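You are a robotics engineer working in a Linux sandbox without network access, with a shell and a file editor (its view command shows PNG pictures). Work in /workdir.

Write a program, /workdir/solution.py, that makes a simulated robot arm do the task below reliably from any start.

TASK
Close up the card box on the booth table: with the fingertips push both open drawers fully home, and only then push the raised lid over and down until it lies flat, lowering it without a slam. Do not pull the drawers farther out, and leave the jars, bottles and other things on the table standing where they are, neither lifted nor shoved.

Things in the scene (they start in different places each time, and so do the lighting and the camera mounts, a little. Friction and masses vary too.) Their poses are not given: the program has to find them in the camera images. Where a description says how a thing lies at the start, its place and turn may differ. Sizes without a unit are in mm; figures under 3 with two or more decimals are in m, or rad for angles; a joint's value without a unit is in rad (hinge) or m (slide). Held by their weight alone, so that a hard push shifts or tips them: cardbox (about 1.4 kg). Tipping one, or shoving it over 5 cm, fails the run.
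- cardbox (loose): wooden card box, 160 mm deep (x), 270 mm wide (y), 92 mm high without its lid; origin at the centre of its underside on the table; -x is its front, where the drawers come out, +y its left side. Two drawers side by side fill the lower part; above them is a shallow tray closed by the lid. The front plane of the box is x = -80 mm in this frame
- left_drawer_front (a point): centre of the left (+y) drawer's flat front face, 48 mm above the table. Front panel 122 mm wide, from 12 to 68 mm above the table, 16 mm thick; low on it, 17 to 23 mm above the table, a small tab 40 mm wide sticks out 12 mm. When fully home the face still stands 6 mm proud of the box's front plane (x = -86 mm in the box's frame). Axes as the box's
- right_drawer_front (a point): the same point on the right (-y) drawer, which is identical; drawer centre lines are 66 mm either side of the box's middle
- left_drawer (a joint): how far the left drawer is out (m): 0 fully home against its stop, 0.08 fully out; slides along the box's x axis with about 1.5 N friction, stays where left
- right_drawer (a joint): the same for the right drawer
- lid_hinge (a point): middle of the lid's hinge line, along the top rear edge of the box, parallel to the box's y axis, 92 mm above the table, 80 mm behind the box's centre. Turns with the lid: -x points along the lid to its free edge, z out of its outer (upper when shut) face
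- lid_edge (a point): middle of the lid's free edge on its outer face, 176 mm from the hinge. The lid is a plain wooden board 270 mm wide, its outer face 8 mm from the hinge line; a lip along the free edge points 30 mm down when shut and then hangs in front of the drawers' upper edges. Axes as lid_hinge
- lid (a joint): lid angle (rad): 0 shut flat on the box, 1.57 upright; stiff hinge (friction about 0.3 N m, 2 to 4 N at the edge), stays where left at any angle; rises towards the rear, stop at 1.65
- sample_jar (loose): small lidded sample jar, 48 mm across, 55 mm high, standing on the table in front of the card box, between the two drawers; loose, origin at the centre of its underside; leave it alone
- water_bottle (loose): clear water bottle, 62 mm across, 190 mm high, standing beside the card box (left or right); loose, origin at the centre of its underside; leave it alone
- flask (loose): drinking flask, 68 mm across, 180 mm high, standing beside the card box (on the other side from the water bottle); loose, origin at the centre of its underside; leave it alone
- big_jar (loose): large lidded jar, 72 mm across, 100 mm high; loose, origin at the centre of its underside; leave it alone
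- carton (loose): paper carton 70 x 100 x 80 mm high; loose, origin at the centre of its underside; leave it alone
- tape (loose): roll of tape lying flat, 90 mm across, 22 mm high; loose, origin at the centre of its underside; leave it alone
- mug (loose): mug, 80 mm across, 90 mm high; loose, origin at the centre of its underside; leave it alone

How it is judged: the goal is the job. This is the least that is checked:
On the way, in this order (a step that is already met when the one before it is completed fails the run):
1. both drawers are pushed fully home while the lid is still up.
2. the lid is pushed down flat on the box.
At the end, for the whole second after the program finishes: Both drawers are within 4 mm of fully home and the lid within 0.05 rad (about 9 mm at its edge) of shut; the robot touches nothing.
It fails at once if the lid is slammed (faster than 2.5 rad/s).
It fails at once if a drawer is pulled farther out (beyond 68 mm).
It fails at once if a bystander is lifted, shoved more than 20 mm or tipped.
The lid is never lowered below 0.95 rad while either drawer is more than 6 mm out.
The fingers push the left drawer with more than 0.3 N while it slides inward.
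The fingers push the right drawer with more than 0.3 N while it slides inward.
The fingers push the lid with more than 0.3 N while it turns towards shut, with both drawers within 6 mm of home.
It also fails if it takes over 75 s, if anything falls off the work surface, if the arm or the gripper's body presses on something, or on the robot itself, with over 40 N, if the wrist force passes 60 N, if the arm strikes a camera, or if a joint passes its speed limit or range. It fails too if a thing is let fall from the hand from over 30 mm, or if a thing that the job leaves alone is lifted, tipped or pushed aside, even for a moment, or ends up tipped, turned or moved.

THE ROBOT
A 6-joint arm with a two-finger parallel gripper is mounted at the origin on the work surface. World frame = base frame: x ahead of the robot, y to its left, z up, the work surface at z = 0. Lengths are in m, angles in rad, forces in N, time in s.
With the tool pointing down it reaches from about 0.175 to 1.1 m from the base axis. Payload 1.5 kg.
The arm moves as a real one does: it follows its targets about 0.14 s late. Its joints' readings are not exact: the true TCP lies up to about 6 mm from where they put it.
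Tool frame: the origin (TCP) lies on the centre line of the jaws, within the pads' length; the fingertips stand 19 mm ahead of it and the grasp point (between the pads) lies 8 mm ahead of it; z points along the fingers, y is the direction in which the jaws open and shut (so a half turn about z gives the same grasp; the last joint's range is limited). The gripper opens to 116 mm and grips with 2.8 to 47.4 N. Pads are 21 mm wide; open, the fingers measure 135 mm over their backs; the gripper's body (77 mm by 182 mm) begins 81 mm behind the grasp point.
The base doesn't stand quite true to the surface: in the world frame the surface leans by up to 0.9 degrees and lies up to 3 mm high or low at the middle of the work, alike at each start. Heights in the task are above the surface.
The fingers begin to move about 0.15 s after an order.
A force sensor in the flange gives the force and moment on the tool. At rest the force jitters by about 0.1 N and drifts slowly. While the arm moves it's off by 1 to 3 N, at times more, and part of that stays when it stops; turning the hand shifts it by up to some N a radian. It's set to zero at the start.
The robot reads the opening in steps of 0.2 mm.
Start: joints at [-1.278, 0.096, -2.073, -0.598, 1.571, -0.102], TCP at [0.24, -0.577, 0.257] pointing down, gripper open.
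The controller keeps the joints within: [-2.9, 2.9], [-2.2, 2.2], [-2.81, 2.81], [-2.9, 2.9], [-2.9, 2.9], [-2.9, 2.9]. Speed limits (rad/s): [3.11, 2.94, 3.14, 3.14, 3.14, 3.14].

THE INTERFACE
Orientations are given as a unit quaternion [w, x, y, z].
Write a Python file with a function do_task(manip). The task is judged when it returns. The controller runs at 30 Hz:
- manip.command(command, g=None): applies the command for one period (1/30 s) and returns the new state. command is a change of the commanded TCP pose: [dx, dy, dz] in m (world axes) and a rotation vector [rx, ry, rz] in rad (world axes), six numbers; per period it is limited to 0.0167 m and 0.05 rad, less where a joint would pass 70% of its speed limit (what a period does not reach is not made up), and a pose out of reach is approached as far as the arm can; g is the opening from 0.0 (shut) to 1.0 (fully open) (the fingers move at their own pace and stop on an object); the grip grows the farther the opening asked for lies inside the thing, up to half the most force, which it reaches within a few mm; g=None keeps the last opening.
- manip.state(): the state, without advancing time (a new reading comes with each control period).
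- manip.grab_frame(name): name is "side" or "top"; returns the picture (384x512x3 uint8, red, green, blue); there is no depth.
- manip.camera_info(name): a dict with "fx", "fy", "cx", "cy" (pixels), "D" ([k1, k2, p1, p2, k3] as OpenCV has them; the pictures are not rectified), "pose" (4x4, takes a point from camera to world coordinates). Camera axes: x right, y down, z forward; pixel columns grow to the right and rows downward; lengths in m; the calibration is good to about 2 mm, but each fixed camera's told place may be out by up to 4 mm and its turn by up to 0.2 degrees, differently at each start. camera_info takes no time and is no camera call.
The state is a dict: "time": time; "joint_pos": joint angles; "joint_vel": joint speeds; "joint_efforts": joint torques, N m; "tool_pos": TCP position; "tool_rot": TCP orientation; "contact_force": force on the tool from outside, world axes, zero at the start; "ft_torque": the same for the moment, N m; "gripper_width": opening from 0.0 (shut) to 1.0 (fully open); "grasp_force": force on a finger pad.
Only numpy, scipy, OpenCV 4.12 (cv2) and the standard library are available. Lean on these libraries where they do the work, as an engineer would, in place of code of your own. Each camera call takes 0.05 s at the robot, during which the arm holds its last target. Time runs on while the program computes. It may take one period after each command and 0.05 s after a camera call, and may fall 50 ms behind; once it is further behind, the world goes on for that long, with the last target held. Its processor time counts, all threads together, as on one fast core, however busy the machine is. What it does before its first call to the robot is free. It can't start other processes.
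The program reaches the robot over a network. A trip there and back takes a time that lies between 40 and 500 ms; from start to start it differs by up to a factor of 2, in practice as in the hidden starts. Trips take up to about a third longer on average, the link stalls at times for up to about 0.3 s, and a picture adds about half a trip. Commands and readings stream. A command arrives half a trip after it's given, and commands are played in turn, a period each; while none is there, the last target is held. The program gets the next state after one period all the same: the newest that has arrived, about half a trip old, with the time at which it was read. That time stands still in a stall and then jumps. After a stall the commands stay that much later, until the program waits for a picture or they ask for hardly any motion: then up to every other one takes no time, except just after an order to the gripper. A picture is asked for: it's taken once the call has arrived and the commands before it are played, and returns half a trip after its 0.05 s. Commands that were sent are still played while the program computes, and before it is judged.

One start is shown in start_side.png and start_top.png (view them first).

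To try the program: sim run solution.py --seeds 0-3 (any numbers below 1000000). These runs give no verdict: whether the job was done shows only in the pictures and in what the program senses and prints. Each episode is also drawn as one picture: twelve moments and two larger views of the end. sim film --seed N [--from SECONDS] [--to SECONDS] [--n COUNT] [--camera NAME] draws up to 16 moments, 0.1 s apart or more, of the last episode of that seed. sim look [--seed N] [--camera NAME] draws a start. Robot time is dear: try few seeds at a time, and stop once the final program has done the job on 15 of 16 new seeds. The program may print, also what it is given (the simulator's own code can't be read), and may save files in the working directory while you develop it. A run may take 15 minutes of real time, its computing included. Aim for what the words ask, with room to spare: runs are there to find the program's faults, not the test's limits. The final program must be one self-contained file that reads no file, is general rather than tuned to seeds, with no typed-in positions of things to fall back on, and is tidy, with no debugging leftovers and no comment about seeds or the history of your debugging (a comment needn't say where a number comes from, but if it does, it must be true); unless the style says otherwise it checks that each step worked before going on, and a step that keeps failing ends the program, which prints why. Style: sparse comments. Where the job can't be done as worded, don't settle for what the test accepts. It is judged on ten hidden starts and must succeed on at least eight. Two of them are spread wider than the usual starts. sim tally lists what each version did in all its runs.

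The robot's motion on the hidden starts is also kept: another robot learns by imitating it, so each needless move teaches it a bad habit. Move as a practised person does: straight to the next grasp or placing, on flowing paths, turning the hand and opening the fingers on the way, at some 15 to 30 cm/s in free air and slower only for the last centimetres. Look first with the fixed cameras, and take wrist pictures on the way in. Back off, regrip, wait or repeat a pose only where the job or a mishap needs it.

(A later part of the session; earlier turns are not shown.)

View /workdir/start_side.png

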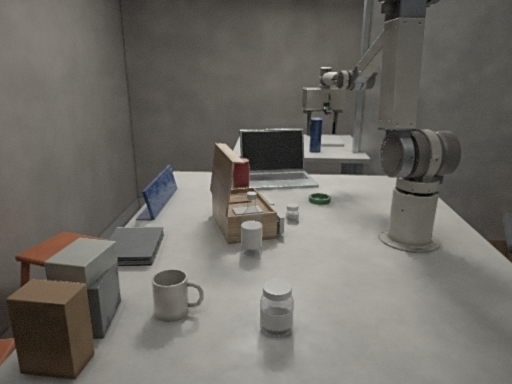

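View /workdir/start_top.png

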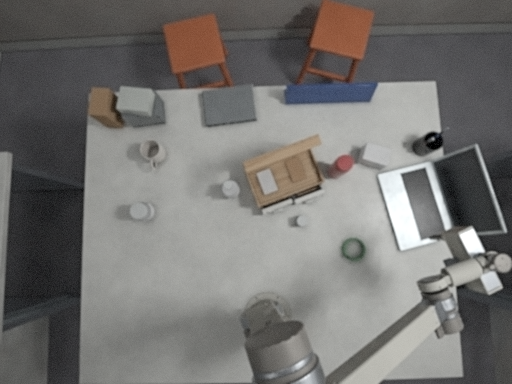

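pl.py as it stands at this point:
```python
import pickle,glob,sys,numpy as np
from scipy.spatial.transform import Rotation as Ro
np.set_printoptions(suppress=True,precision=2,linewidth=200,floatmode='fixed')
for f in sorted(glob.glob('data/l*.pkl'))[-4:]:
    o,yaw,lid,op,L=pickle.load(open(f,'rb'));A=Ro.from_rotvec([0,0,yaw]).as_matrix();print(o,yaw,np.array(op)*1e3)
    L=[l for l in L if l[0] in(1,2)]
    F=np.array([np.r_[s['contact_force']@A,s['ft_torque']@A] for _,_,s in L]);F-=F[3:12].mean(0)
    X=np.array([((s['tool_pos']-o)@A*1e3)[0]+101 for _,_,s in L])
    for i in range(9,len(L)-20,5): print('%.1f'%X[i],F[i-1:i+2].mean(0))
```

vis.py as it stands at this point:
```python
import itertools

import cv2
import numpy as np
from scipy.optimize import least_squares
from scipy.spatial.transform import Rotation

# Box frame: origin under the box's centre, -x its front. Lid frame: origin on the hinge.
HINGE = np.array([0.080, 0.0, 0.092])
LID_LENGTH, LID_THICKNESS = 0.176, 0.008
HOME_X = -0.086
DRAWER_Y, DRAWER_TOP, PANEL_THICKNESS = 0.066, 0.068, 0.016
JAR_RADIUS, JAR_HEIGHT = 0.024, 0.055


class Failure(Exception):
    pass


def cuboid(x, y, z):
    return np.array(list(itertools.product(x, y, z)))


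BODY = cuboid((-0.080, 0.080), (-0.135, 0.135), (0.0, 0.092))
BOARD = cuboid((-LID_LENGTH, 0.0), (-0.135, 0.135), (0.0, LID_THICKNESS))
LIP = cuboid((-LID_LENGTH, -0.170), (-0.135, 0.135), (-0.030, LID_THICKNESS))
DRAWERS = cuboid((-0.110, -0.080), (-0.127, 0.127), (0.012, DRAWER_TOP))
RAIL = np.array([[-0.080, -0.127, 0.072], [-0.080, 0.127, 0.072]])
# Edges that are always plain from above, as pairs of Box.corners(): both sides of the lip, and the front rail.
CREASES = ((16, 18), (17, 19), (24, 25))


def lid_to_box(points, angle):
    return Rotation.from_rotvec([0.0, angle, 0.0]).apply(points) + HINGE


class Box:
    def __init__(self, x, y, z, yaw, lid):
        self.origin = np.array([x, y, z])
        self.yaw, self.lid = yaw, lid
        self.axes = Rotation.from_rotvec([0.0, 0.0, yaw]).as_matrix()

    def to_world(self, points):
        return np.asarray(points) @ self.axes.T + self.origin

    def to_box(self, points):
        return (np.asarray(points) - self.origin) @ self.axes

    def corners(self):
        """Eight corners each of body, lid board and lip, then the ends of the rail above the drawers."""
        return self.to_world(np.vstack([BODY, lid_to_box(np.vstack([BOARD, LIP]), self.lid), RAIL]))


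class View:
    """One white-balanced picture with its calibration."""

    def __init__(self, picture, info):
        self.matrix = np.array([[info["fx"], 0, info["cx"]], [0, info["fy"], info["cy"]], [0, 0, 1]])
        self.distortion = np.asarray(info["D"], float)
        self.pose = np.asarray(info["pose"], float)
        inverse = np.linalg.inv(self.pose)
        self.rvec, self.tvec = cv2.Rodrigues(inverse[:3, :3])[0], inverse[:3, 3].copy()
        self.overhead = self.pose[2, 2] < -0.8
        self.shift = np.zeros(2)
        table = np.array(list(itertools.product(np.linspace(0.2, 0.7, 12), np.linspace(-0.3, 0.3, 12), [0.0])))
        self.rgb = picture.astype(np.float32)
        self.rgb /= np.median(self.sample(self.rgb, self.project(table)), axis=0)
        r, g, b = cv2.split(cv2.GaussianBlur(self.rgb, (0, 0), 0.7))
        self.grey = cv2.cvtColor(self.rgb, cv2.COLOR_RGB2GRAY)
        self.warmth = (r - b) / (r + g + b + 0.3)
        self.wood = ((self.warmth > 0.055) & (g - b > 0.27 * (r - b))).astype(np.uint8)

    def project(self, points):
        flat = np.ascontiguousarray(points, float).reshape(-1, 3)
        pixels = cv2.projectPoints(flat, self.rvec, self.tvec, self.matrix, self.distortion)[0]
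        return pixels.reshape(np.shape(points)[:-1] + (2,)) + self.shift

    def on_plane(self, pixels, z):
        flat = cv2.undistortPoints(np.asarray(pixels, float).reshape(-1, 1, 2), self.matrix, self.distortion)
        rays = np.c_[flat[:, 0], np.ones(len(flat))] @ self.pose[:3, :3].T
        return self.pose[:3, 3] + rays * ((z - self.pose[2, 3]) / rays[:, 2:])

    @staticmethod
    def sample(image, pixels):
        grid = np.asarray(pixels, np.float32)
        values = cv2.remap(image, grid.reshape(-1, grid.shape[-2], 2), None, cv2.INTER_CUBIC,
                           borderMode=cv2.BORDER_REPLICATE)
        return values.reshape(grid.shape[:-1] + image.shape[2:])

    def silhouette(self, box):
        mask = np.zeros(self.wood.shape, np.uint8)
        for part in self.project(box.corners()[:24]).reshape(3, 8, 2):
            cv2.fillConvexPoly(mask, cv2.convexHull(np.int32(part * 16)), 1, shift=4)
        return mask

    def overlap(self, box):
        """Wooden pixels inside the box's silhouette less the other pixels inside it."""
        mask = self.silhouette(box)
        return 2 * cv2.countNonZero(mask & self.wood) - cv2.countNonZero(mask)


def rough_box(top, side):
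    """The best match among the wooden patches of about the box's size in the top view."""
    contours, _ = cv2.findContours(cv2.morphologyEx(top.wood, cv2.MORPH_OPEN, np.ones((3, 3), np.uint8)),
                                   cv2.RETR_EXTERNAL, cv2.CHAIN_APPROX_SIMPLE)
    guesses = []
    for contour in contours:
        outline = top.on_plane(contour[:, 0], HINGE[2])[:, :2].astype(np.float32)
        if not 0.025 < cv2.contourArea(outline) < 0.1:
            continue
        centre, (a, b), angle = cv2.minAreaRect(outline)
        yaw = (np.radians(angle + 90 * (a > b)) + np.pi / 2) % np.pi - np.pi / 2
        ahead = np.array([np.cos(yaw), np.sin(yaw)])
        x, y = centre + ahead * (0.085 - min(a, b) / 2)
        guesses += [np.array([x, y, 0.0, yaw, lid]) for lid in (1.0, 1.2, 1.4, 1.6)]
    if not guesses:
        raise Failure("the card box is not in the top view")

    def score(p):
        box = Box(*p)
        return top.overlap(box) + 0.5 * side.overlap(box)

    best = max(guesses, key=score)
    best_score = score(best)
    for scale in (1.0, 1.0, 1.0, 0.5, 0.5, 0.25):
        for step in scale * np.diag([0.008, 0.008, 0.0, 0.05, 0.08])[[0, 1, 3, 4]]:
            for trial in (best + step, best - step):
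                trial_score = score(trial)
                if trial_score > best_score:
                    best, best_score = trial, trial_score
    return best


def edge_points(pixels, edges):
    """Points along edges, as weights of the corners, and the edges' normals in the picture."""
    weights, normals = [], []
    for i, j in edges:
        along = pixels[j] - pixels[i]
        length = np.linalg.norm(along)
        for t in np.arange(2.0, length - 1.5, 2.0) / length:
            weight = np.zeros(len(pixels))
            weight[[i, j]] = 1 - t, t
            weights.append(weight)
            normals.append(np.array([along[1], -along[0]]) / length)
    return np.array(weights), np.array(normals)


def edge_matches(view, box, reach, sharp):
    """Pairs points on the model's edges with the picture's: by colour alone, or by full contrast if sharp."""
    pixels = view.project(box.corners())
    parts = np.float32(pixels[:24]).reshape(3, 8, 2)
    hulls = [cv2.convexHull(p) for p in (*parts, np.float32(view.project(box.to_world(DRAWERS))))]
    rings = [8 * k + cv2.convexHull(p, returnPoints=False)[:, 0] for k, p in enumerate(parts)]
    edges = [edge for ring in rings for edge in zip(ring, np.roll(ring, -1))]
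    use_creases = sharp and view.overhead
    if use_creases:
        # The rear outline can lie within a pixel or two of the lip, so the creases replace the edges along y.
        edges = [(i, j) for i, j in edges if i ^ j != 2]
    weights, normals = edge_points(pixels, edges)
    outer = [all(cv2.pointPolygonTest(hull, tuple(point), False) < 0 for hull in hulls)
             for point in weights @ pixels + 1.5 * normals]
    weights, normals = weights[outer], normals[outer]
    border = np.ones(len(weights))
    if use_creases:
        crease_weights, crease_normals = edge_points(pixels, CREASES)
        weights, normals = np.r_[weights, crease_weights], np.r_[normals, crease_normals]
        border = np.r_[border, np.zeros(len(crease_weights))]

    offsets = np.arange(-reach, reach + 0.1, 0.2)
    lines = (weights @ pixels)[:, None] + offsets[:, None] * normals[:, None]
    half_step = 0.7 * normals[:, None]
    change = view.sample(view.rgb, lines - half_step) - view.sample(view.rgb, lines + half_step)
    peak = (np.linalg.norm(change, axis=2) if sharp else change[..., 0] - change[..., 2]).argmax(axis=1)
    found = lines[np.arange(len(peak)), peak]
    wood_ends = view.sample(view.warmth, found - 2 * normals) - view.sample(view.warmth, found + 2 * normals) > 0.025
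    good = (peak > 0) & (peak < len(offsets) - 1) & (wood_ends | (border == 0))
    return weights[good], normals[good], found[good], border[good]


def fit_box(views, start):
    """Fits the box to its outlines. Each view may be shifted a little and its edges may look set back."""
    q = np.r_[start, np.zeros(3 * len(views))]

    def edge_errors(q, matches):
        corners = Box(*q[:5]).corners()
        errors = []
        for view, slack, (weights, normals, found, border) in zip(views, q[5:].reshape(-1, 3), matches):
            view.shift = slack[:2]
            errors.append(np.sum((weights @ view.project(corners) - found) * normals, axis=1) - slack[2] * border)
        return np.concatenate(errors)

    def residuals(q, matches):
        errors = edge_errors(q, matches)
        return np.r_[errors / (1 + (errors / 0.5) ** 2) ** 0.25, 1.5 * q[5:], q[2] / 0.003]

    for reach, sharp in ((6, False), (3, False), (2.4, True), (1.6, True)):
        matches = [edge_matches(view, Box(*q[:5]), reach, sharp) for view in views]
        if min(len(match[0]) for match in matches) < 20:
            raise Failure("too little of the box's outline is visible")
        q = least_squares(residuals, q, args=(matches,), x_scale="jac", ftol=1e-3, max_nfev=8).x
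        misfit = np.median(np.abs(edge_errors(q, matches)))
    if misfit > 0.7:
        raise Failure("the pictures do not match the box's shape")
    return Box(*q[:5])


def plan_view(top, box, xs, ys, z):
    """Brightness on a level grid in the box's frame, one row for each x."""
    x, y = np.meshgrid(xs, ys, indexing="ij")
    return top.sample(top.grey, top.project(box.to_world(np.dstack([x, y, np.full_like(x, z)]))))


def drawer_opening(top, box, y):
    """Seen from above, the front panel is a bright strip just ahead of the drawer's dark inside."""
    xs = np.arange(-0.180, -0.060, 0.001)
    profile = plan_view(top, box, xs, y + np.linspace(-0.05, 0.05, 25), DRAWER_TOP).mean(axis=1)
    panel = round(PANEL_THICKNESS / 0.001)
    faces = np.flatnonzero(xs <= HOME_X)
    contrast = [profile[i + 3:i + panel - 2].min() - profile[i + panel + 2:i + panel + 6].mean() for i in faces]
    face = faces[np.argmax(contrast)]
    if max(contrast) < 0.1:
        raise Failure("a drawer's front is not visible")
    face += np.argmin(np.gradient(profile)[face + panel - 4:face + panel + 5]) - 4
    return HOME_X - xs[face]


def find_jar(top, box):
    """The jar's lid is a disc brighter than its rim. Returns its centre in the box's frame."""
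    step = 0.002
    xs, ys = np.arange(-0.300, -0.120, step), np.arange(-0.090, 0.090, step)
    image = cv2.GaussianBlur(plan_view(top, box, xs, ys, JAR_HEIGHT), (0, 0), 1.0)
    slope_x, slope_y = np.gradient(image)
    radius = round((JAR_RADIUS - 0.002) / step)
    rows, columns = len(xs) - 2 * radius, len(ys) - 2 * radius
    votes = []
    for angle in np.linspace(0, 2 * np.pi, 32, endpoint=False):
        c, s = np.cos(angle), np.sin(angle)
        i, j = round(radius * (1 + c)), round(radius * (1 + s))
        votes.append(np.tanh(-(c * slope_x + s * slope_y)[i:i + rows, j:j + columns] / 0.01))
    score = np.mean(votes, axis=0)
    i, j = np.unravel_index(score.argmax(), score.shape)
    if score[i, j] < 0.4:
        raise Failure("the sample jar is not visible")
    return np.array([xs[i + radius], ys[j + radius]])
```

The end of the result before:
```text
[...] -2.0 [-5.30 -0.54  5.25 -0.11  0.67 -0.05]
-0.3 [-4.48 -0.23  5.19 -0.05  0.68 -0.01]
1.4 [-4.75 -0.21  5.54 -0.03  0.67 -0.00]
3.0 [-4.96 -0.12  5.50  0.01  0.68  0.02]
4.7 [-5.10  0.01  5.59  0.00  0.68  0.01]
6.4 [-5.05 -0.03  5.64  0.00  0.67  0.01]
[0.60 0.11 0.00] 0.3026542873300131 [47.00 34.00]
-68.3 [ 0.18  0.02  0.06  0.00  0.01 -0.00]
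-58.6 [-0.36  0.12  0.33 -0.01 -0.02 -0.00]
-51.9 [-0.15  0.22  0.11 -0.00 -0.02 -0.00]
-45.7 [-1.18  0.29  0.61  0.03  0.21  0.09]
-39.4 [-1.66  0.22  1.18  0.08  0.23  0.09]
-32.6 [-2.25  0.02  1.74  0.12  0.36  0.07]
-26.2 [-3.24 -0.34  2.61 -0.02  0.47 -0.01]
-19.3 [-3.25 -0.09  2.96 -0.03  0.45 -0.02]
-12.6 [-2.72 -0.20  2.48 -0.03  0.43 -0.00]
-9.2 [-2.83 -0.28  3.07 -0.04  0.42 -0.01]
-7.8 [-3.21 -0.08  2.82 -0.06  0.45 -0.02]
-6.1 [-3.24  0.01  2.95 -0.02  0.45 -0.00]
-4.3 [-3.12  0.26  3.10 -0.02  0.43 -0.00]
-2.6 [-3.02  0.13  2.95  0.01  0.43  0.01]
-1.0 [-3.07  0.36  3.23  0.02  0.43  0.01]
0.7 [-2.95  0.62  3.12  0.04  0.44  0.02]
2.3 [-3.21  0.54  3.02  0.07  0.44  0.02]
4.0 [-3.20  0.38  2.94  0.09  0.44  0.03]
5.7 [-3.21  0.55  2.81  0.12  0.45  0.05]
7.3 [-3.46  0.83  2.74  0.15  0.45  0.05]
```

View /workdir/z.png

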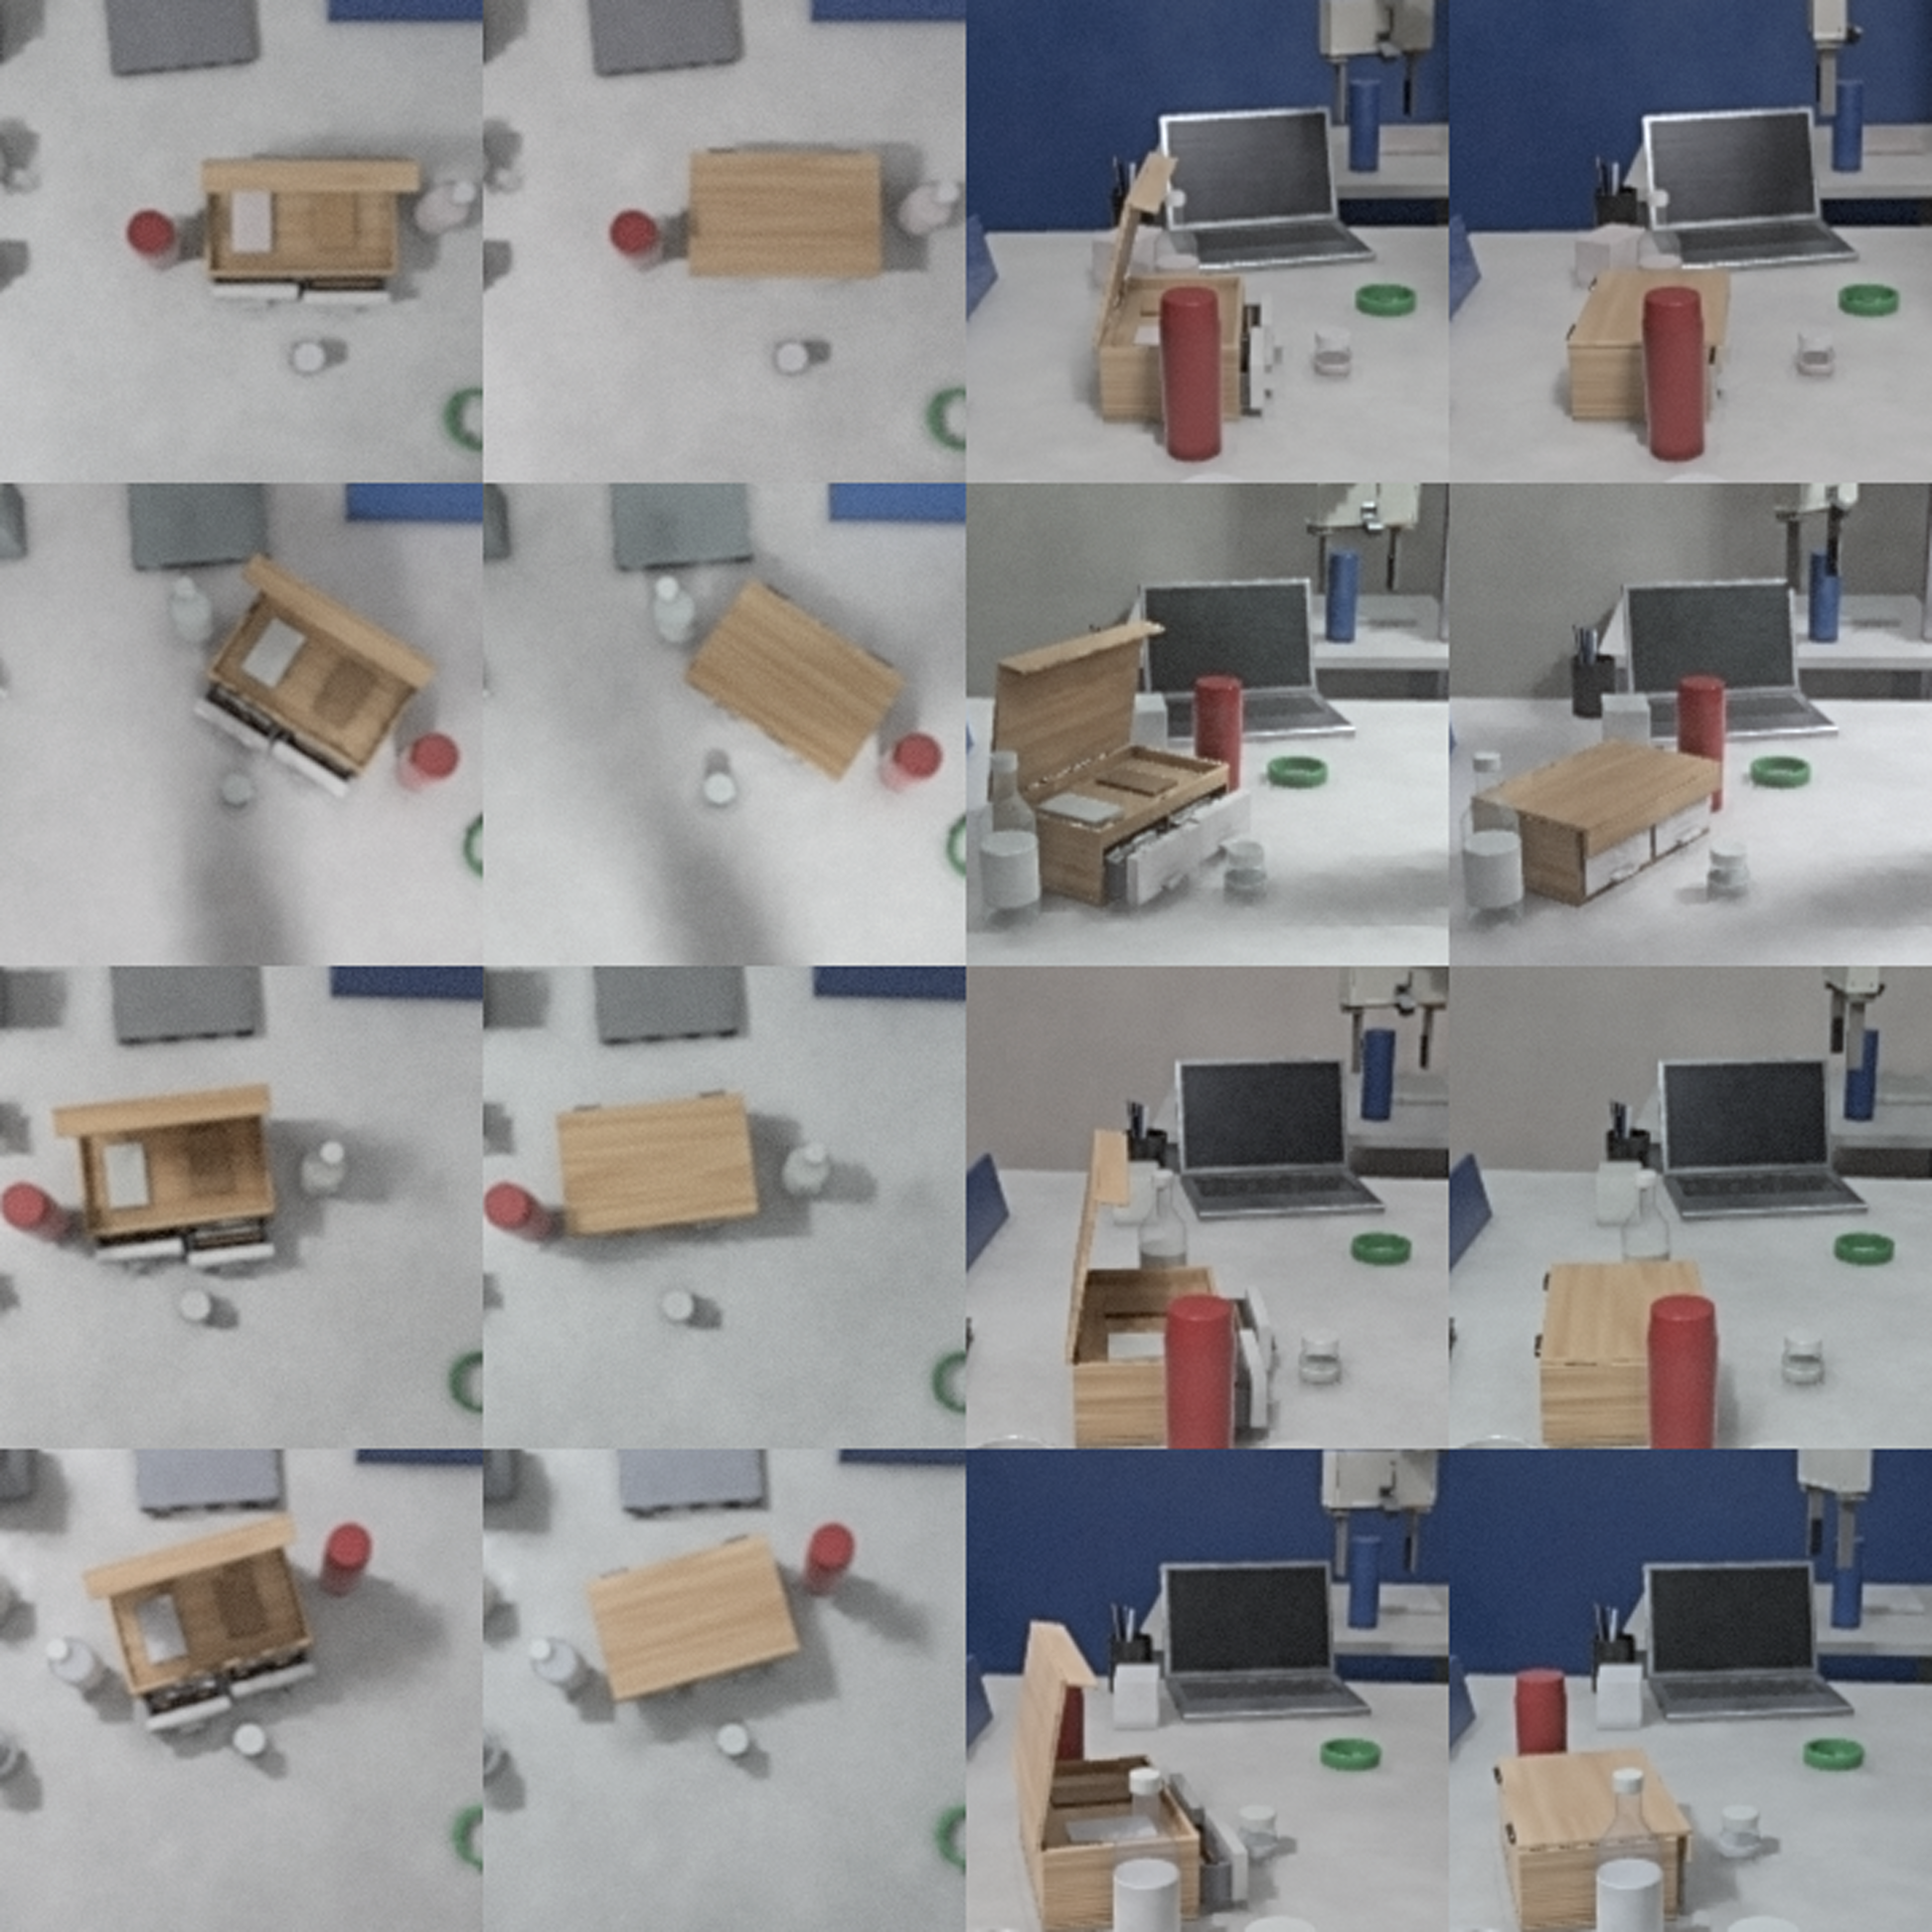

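```bash
cd /workdir; cat > pl.py <<'E'
import pickle,glob,sys,numpy as np,cv2
from scipy.spatial.transform import Rotation as Ro
im=np.full((1500,1400,3),255,np.uint8)
for k,f in enumerate(sorted(glob.glob('data/l*.pkl'))[-6:]):
    o,yaw,lid,op,L=pickle.load(open(f,'rb'));A=Ro.from_rotvec([0,0,yaw]).as_matrix()
    L=[l for l in L if l[0] in(1,2)]
    F=np.array([np.r_[s['contact_force']@A,s['ft_torque']@A] for _,_,s in L]);F-=F[3:12].mean(0)
    X=np.array([((s['tool_pos']-o)@A*1e3)[0]+101 for _,_,s in L])
    P=lambda x,v:np.int32(np.c_[(x+80)*14,k*250+220-v*28])
    for v in range(0,8,1): cv2.polylines(im,[P(np.array([-80,20]),np.array([v,v]))],0,(220,220,220))
    for x in (0,-op[0]*1e3,-op[1]*1e3): cv2.polylines(im,[P(np.array([x,x]),np.array([0,7]))],0,(0,0,0))
    for v,c in((-F[:,0],(255,0,0)),(F[:,2],(0,160,0)),(F[:,4]*7,(0,0,255)),(F[:,5]*10,(200,0,200))): cv2.polylines(im,[P(X,v)],0,c,1,16)
    cv2.putText(im,str(o.round(2))+' %.2f'%yaw,(5,k*250+30),0,.7,0)
cv2.imwrite('z.png',im)
E
python pl.py
```

View /workdir/z.png

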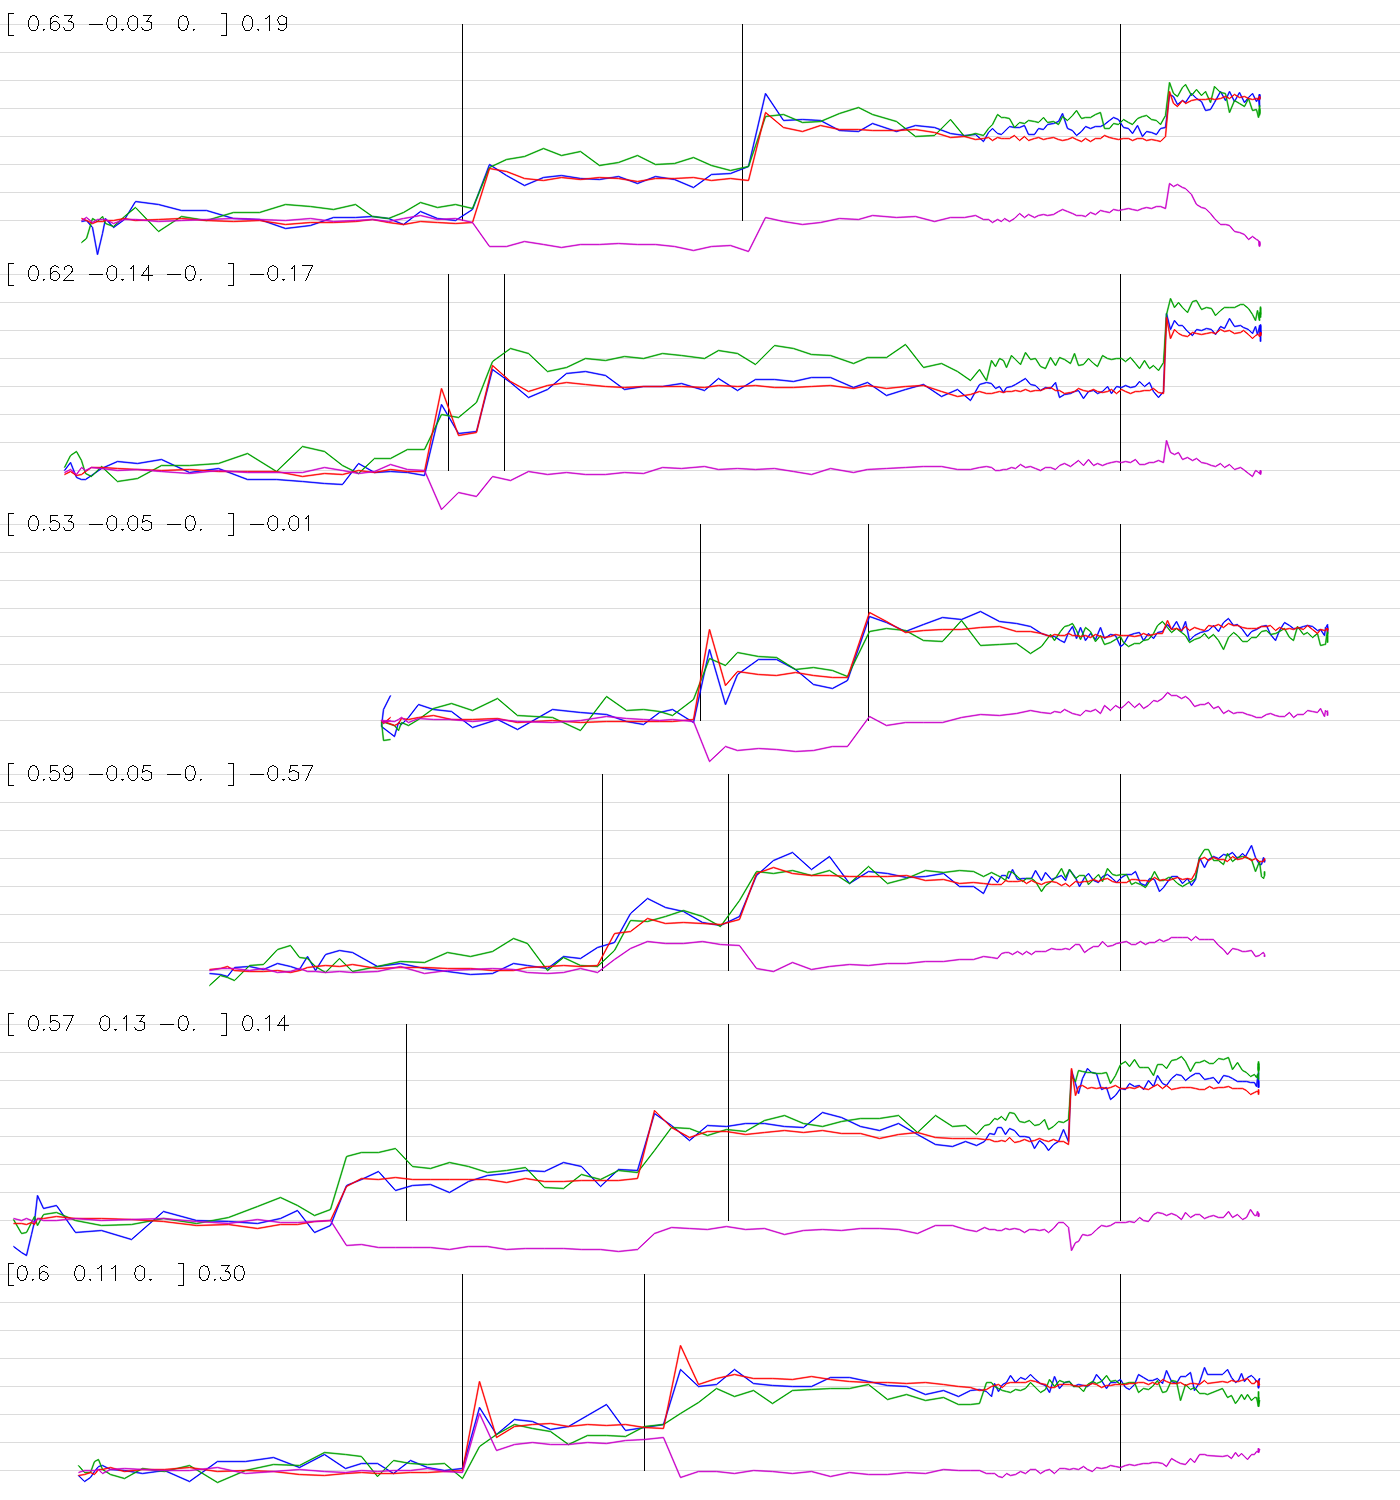

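```bash
cd /workdir; cat > mot.py <<'E'


def lid_angle(side, box):
    """The lid angle that best explains the side view of a box whose place is known to a few millimetres."""
    def score(trial):
        slid, angle = trial
        return side.overlap(Box(*box.to_world([slid, 0.0, 0.0]), box.yaw, angle))

    angles = np.r_[0.0:0.2:0.02, 0.2:1.7:0.1]
    return max(itertools.product(np.linspace(-0.006, 0.012, 4), angles), key=score)[1]


def rounded(points, radii):
    """A polyline with its corners rounded off."""
    points = np.asarray(points)
    t = np.linspace(0, 1, 40)[:, None]
    path = [points[:1]]
    for before, corner, after, radius in zip(points, points[1:], points[2:], radii):
        a, b = (corner + (p - corner) * min(0.85, radius / np.linalg.norm(p - corner))
                for p in (path[-1][-1], after))
        path.append((1 - t) ** 2 * a + 2 * t * (1 - t) * corner + t ** 2 * b)
    return np.vstack(path + [points[-1:]])


class Arm:
    """Keeps the commanded pose and speed, and the newest reading."""

    def __init__(self, manip):
        self.manip = manip
        self.state = manip.state()
        self.fresh = False
        self.position = np.array(self.state["tool_pos"])
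        self.rotation = Rotation.from_quat(self.state["tool_rot"], scalar_first=True)
        self.speed = 0.0

    def step(self, position, rotation):
        change = np.r_[position - self.position, (rotation * self.rotation.inv()).as_rotvec()]
        state = self.manip.command(change, 1.0)
        self.fresh = state["time"] > self.state["time"]
        self.state, self.position, self.rotation = state, position, rotation

    def lever(self, tool_point):
        """Where a point of the tool is, from the TCP in world axes, by the newest reading."""
        return Rotation.from_quat(self.state["tool_rot"], scalar_first=True).apply(tool_point)

    def follow(self, path, speed, end_speed=0.0, rotation=None):
        """Follows a path, slowing for its bends and turning the hand on the way."""
        lengths = np.r_[0, np.cumsum(np.linalg.norm(np.diff(path, axis=0), axis=1))]
        curve = make_interp_spline(lengths, path, k=1)
        s, ds = np.linspace(0, lengths[-1], int(lengths[-1] / 0.002) + 3, retstep=True)
        bend = np.linalg.norm(np.gradient(np.gradient(curve(s), ds, axis=0), ds, axis=0), axis=1)
        squared = np.minimum(speed ** 2, ACCELERATION / (bend + 1e-6))
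        squared[[0, -1]] = self.speed ** 2, end_speed ** 2
        gain = 2 * ACCELERATION * s
        squared = np.minimum.accumulate(squared - gain) + gain
        squared = np.minimum.accumulate((squared + gain)[::-1])[::-1] - gain
        v = np.sqrt(np.maximum(squared, 0))
        times = np.r_[0, np.cumsum(2 * ds / (v[:-1] + v[1:]))]
        start = self.rotation
        turn = np.zeros(3) if rotation is None else (rotation * start.inv()).as_rotvec()
        for t in np.linspace(0, times[-1], int(times[-1] / PERIOD) + 2)[1:]:
            share = min(1.0, t / (0.75 * times[-1]))
            self.step(curve(np.interp(t, times, s)), Rotation.from_rotvec(turn * smoothstep(share)) * start)
        self.speed = end_speed

    def advance(self, commanded, measured, slow_from, speed):
        """The next place on a stroke towards a hard stop, which may come anywhere after slow_from."""
        braking = np.sqrt(CREEP_SPEED ** 2 + ACCELERATION * max(0.0, slow_from - commanded))
        self.speed = min(speed, braking, self.speed + ACCELERATION * PERIOD)
        # The readings come late, so the command may never get far ahead of them.
        return np.clip(max(measured, slow_from) + MAX_LEAD, commanded, commanded + self.speed * PERIOD)


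def smoothstep(share):
    return share * share * (3 - 2 * share)


def hand_rotation(box, swing=0.0, tilt=0.0):
    """Jaws along the box's width and fingers down, then tilted towards its rear and swung about the vertical."""
    return Rotation.from_euler("ZYX", [box.yaw + swing, -tilt, np.pi])


def push_tip(side):
    """The tool point that meets the left (side 1) or right (side -1) drawer."""
    return np.array([PAD_WIDTH / 2, -side * FINGER_SPAN / 2, TIP_AHEAD])


def push_pose(box, side, tip, lead):
    """The TCP pose that puts one fingertip at tip (box frame), lead ahead of the other one."""
    rotation = hand_rotation(box, -side * np.arcsin(lead / FINGER_SPAN), PUSH_TILT)
    return box.to_world(tip) - rotation.apply(push_tip(side)), rotation


def feel_drawer(arm, box, side):
    """How far the fingertip has come and how hard it pushes. The moment gives this with less noise than the force."""
    lever = arm.lever(push_tip(side) + [0.0, 0.0, FLANGE_BEHIND]) @ box.axes
    force, moment = (np.asarray(arm.state[key]) @ box.axes for key in ("contact_force", "ft_torque"))
    x = box.to_box(arm.state["tool_pos"] + arm.lever(push_tip(side)))[0]
    return x, -(moment[1] + lever[0] * force[2]) / lever[2]


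def drawer_stroke(arm, box, side, pose_at, x, face, home):
    """Pushes until the load rises a second time: first the drawer slides, then it meets its stop.

    Returns the last commanded x, and where the face and the stop were felt (None if not)."""
    places, loads = [], []
    touch, sliding_from, free = None, 0, 0.0
    slow_from, limit = home - SIGHT_ERROR, home + 2 * SIGHT_ERROR
    while x < limit:
        x = arm.advance(x, feel_drawer(arm, box, side)[0], slow_from, PUSH_SPEED)
        arm.step(*pose_at(x))
        if not arm.fresh:
            continue
        place, load = feel_drawer(arm, box, side)
        places.append(place)
        loads.append(load)
        if touch is None:
            if len(loads) < 6 or place < face - 1.5 * SIGHT_ERROR:
                continue
            free = np.median(loads[-8:-2])
            if min(loads[-2:]) > free + 0.5 * DRAWER_FRICTION:
                touch, sliding_from = places[-2], len(loads) - 2
                slow_from, limit = places[-3] + home - face - 0.002, touch + home - face + 1.2 * SIGHT_ERROR
        else:
            sliding = loads[sliding_from:-3][-12:]
            level = np.median(sliding) if len(sliding) >= 4 else free + 1.2 * DRAWER_FRICTION
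            if min(loads[-3:]) > level + 0.5 * DRAWER_FRICTION:
                return x, touch, places[-3]
    return x, touch, None


def push_drawer(arm, box, side, pose_at, x, opening, home):
    """Pushes one drawer home. Returns the fingertip's commanded x, which is where the face now stands."""
    name = "left" if side > 0 else "right"
    face = home - opening
    for attempt in range(ATTEMPTS):
        if attempt:
            face = min(x, home) if touch is None else x
            home = max(home, face)
            x = face - 1.5 * SIGHT_ERROR
            arm.follow(np.array([arm.position, pose_at(x)[0]]), PUSH_SPEED, rotation=pose_at(x)[1])
        x, touch, stop = drawer_stroke(arm, box, side, pose_at, x, face, home)
        arm.speed = 0.0
        if touch is None:
            raise Failure(f"the {name} drawer's front is not where it was seen")
        home += touch - face
        if stop is not None and stop > home - 0.6 * SIGHT_ERROR:
            print(f"{name} drawer home")
            return x
    raise Failure(f"the {name} drawer was not felt to reach its stop")


def close_drawers(arm, box, openings, jar):
    """The open fingers straddle the jar. Both drawers at once would drag the box along, so the hand comes in
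    swung, one fingertip leading, and then swings square to push with the other. Returns the x of the shut faces."""
    first = max(openings, key=openings.get)
    lead = openings[-first] + 0.015
    swing = np.arcsin(lead / FINGER_SPAN)
    y = jar[1] + first * (FINGER_SPAN * np.cos(swing) - PAD_WIDTH * np.sin(swing)) / 2
    start = HOME_X - openings[first] - 0.012

    # Sinking slightly as it pushes, the fingertip's friction presses the box onto the table.
    def first_pose(x):
        return push_pose(box, first, [x, y, PUSH_HEIGHT - PUSH_SLOPE * (x - start)], lead)

    entry, rotation = first_pose(start - 0.014)
    above = entry - 0.02 * box.axes[:, 0]
    above[2] = TRAVEL_HEIGHT
    arm.follow(rounded([arm.position, above, entry, first_pose(start)[0]], [0.16, 0.02]),
               TRAVEL_SPEED, PUSH_SPEED, rotation)
    home = push_drawer(arm, box, first, first_pose, start, openings[first], HOME_X)

    trailing = box.to_box(arm.position + arm.rotation.apply(push_tip(-first)))

    def second_pose(x):
        gone = x - trailing[0]
        resting = home - 0.006 * np.clip(gone / 0.004, 0, 1)
        return push_pose(box, -first, trailing + gone * np.array([1, 0, -PUSH_SLOPE]), x - resting)

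    return push_drawer(arm, box, -first, second_pose, trailing[0], openings[-first], home)


def press_lid(arm, box):
    """Creeps down until the lid bears on the box. Returns whether it did so at about the height of a shut lid."""
    flat = box.to_world(HINGE)[2] + LID_THICKNESS + TIP_AHEAD
    x, y, z = arm.position
    slow_from = -(flat + SIGHT_ERROR)
    forces = []
    while z > flat - 1.5 * SIGHT_ERROR:
        z = -arm.advance(-z, -arm.state["tool_pos"][2], slow_from, LID_SPEED)
        arm.step(np.array([x, y, z]), arm.rotation)
        if arm.fresh:
            forces.append(arm.state["contact_force"][2])
            if len(forces) > 3 and min(forces[-2:]) > np.median(forces[:-2]) + LID_SHUT_FORCE:
                return arm.state["tool_pos"][2] < flat + 1.5 * SIGHT_ERROR
    return False


def sweep_lid(arm, box, angle):
    """Reaches over the lid and brings it down until it is nearly shut."""
    rotation = hand_rotation(box)
    tip = rotation.apply([-PAD_WIDTH / 2, 0.0, TIP_AHEAD])

    # Drawing in towards the hinge, the fingertips' friction holds the box down and back.
    def on_lid(a):
        radius = LID_LENGTH - 0.016 - 0.018 * (angle - a)
        return box.to_world(lid_to_box([-radius, 0.0, LID_THICKNESS], a)) - tip

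    lip = lid_to_box(LIP, angle)
    over = lip[:, 2].max() + 0.030 + TIP_AHEAD
    behind = on_lid(angle + 0.15)
    here = box.to_box(arm.position)
    corners = [arm.position,
               box.to_world(here + [-0.018, 0.0, 0.020]),
               box.to_world([lip[:, 0].min() - 0.075, 0.0, over]),
               box.to_world([box.to_box(behind)[0] + 0.008, 0.0, over]),
               behind, on_lid(angle + 0.03)]
    arm.follow(rounded(corners, [0.02, 0.08, 0.03, 0.015]), TRAVEL_SPEED, 0.07, rotation)
    arm.follow(np.array([on_lid(a) for a in np.linspace(angle + 0.03, 0.17, 120)]), LID_SPEED, 0.07)


def close_lid(arm, box, look):
    sweep_lid(arm, box, box.lid)
    for _ in range(ATTEMPTS):
        pressed = press_lid(arm, box)
        arm.speed = 0.0
        arm.follow(np.array([arm.position, arm.position + [0.0, 0.0, 0.05]]), TRAVEL_SPEED)
        if pressed and lid_angle(look("side"), box) < LID_SHUT_ANGLE:
            print("lid shut")
            return
    raise Failure("the lid does not lie flat")


def do_task(manip):
    shifts = {}

    def look(name):
        return View(manip.grab_frame(name), manip.camera_info(name))

    try:
        top, side = look("top"), look("side")
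        box = fit_box([top, side], rough_box(top, side))
        openings = {sign: drawer_opening(top, box, sign * DRAWER_Y) for sign in (1, -1)}
        jar = find_jar(top, box)
        arm = Arm(manip)
        faces = close_drawers(arm, box, openings, jar)
        felt = Box(*box.to_world([faces - HOME_X, 0.0, 0.0]), box.yaw, box.lid)
        sweep_lid(arm, felt, box.lid)
        close_lid(arm, box, look)
    except Failure as failure:
        print(f"Stopped: {failure}.")
E
python - <<'E'
v=open('vis.py').read(); m=open('mot.py').read()
v='"""Closes the card box: both drawers home, one after the other, then the lid."""\n'+v.replace("from scipy.optimize","from scipy.interpolate import make_interp_spline\nfrom scipy.optimize")
v=v.replace('''JAR_HEIGHT = 0.024, 0.055
''','''JAR_HEIGHT = 0.024, 0.055
DRAWER_FRICTION = 1.5

PERIOD = 1 / 30
TIP_AHEAD, FLANGE_BEHIND, PAD_WIDTH, FINGER_SPAN = 0.019, 0.171, 0.021, 0.1255

TRAVEL_SPEED, LID_SPEED, PUSH_SPEED, CREEP_SPEED = 0.28, 0.14, 0.06, 0.012
ACCELERATION = 0.6
TRAVEL_HEIGHT = 0.255
PUSH_HEIGHT, PUSH_TILT, PUSH_SLOPE = 0.053, 0.2, 0.05
SIGHT_ERROR = 0.010  # between where a thing is seen and where the arm finds it
MAX_LEAD = 0.0035
LID_SHUT_FORCE, LID_SHUT_ANGLE = 5.0, 0.07
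ATTEMPTS = 2
''')
m=m.replace("    shifts = {}\n\n","").replace("def close_lid(arm, box, look):\n    sweep_lid(arm, box, box.lid)\n","def seat_lid(arm, box, look):\n").replace("close_lid(","seat_lid(").replace("sweep_lid(arm, felt, box.lid)","sweep_lid(arm, felt)").replace("def sweep_lid(arm, box, angle):","def sweep_lid(arm, box):").replace("    rotation = hand_rotation(box)\n","    angle = box.lid\n    rotation = hand_rotation(box)\n")
m=m.replace("            face = min(x, home) if touch is None else x\n            home = max(home, face)\n","            face, home = x, max(home, x)\n")
m=m.replace("for before, corner, after, radius in zip(points, points[1:], points[2:], radii)","for corner, after, radius in zip(points[1:], points[2:], radii)")
open('solution.py','w').write(v+m)
E
cat > hook.py <<'E'


import pickle,time
LOG=[];EV=[];PH=['go'];PIC=[]
_step=Arm.step
def _s(self,p,r):
    _step(self,p,r); LOG.append((PH[0],p,r.as_quat(),self.state))
Arm.step=_s
def _wrap(n):
    f=globals()[n]
    def g(*a):
        PH[0]=n+(str(a[2]) if n=='drawer_stroke' else ''); r=f(*a); PH[0]='go'
        if n=='drawer_stroke': print(' stroke side %d face %.1f home %.1f -> cmd/touch/stop'%(a[2],a[5]*1e3,a[6]*1e3),[None if v is None else round(float(v)*1e3,1) for v in r])
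        if n=='fit_box': EV.append(r); print(' box',r.origin.round(3),round(r.yaw,2),round(r.lid,2))
        if n=='press_lid': print(' press',r,round((a[0].state['tool_pos'][2]-a[1].origin[2]-.119)*1e3,1))
        if n=='lid_angle': print(' lid seen',r)
        return r
    globals()[n]=g
for _n in('drawer_stroke','fit_box','press_lid','lid_angle','sweep_lid'): _wrap(_n)
_do=do_task
class _M:
    def __init__(s,m): s.m=m
    def __getattr__(s,k): return getattr(s.m,k)
    def grab_frame(s,n):
        f=s.m.grab_frame(n);PIC.append((n,f,s.m.camera_info(n)));return f
def do_task(m):
    m=_M(m);_do(m);m.grab_frame('top');b=EV[0]
    pickle.dump((b.origin,b.yaw,b.lid,LOG,PIC),open('/workdir/data/r%d.pkl'%time.time_ns(),'wb'))
E
cat > pl.py <<'E'
import pickle,glob,sys,types
from solution import *
n=int(sys.argv[1]);H=200
im=np.full((H*n,1800,3),255,np.uint8)
for k,f in enumerate(sorted(glob.glob('data/r*.pkl'))[-n:]):
    o,yaw,lid,L,PIC=pickle.load(open(f,'rb'));b=Box(*o,yaw,lid);a=Arm.__new__(Arm)
    cv2.putText(im,str(o.round(3)),(5,k*H+20),0,.6,0)
    for v in range(0,7): cv2.line(im,(0,k*H+180-v*28),(1800,k*H+180-v*28),(225,225,225))
    for j,side in enumerate((1,-1)):
        T=[]
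        for ph,p,q,s in L:
            if ph=='drawer_stroke%d'%side: a.state=s;T.append([*feel_drawer(a,b,side),-(s['contact_force']@b.axes)[0],s['contact_force'][2],s['ft_torque']@b.axes[:,1]*7])
        if not T: continue
        T=np.array(T);T[:,1:]-=np.median(T[T[:,1]<T[:,1].min()+.5,1:],0)
        for c,col in((3,(0,200,0)),(4,(255,150,150)),(1,(0,0,255))): cv2.polylines(im,[np.int32(np.c_[j*600+(T[:,0]+.16)*6500,k*H+180-T[:,c]*28])],0,col,1,16)
    F=np.array([s['contact_force']@b.axes for ph,p,q,s in L if 'lid' in ph])[-115:]
    if len(F):
      F-=F[:5].mean(0)
      for c,col in((0,(255,0,0)),(2,(0,160,0))): cv2.polylines(im,[np.int32(np.c_[1220+np.arange(len(F))*5,k*H+150-F[:,c]*14])],0,col,1,16)
cv2.imwrite('z.png',im)
E
cat solution.py hook.py > exp.py; sim run exp.py --seeds 3-5; python pl.py 3
```

View /workdir/z.png

```text
seed 3: ran (14.73 s, 0.09 s of it while the program computed)
  peaks (forces smoothed over 0.04 s; joint_speed as a share of its limit): {'wrist_N': 18.05, 'joint_speed': 0.45}
  printed:
     box [0.599 0.112 0.003] 0.3 1.39
     stroke side 1 face -133.0 home -86.0 -> cmd/touch/stop [-80.2, -132.0, -84.0]
    left drawer home
     stroke side -1 face -114.2 home -80.2 -> cmd/touch/stop [-73.6, -114.4, -77.5]
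    right drawer home
     press True 5.1
     lid seen 0.0
    lid shut
seed 4: ran (15.35 s, 0.09 s of it while the program computed)
  peaks (forces smoothed over 0.04 s; joint_speed as a share of its limit): {'wrist_N': 12.78, 'joint_speed': 0.35}
  printed:
     box [ 0.588 -0.045 -0.001] -0.57 1.42
     stroke side 1 face -123.0 home -86.0 -> cmd/touch/stop [-77.9, -122.5, -81.6]
    left drawer home
     stroke side -1 face -105.9 home -77.9 -> cmd/touch/stop [-73.5, -109.4, -77.4]
    right drawer home
     press True 8.4
     lid seen 0.0
    lid shut
seed 5: stopped at 75.00 s: out of time (75.0 s, 0.07 s of it while the program computed)
  peaks (forces smoothed over 0.04 s; joint_speed as a share of its limit): {'wrist_N': 3.86, 'joint_speed': 0.54}
  printed:
     box [ 0.534 -0.05  -0.001] -0.01 1.31
     stroke side -1 face -116.0 home -86.0 -> cmd/touch/stop [-83.8, -116.1, -80.6]
    right drawer home
     stroke side 1 face -101.8 home -83.8 -> cmd/touch/stop [-71.0, -101.0, None]
     stroke side 1 face -71.0 home -71.0 -> cmd/touch/stop [-64.3, -63.0, -62.1]
    left drawer home
seed 3 drawn, picture: /workdir/pics/film_33_3.png
seed 4 drawn, picture: /workdir/pics/film_33_4.png
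seed 5 drawn, picture: /workdir/pics/film_33_5.png
3 run
```

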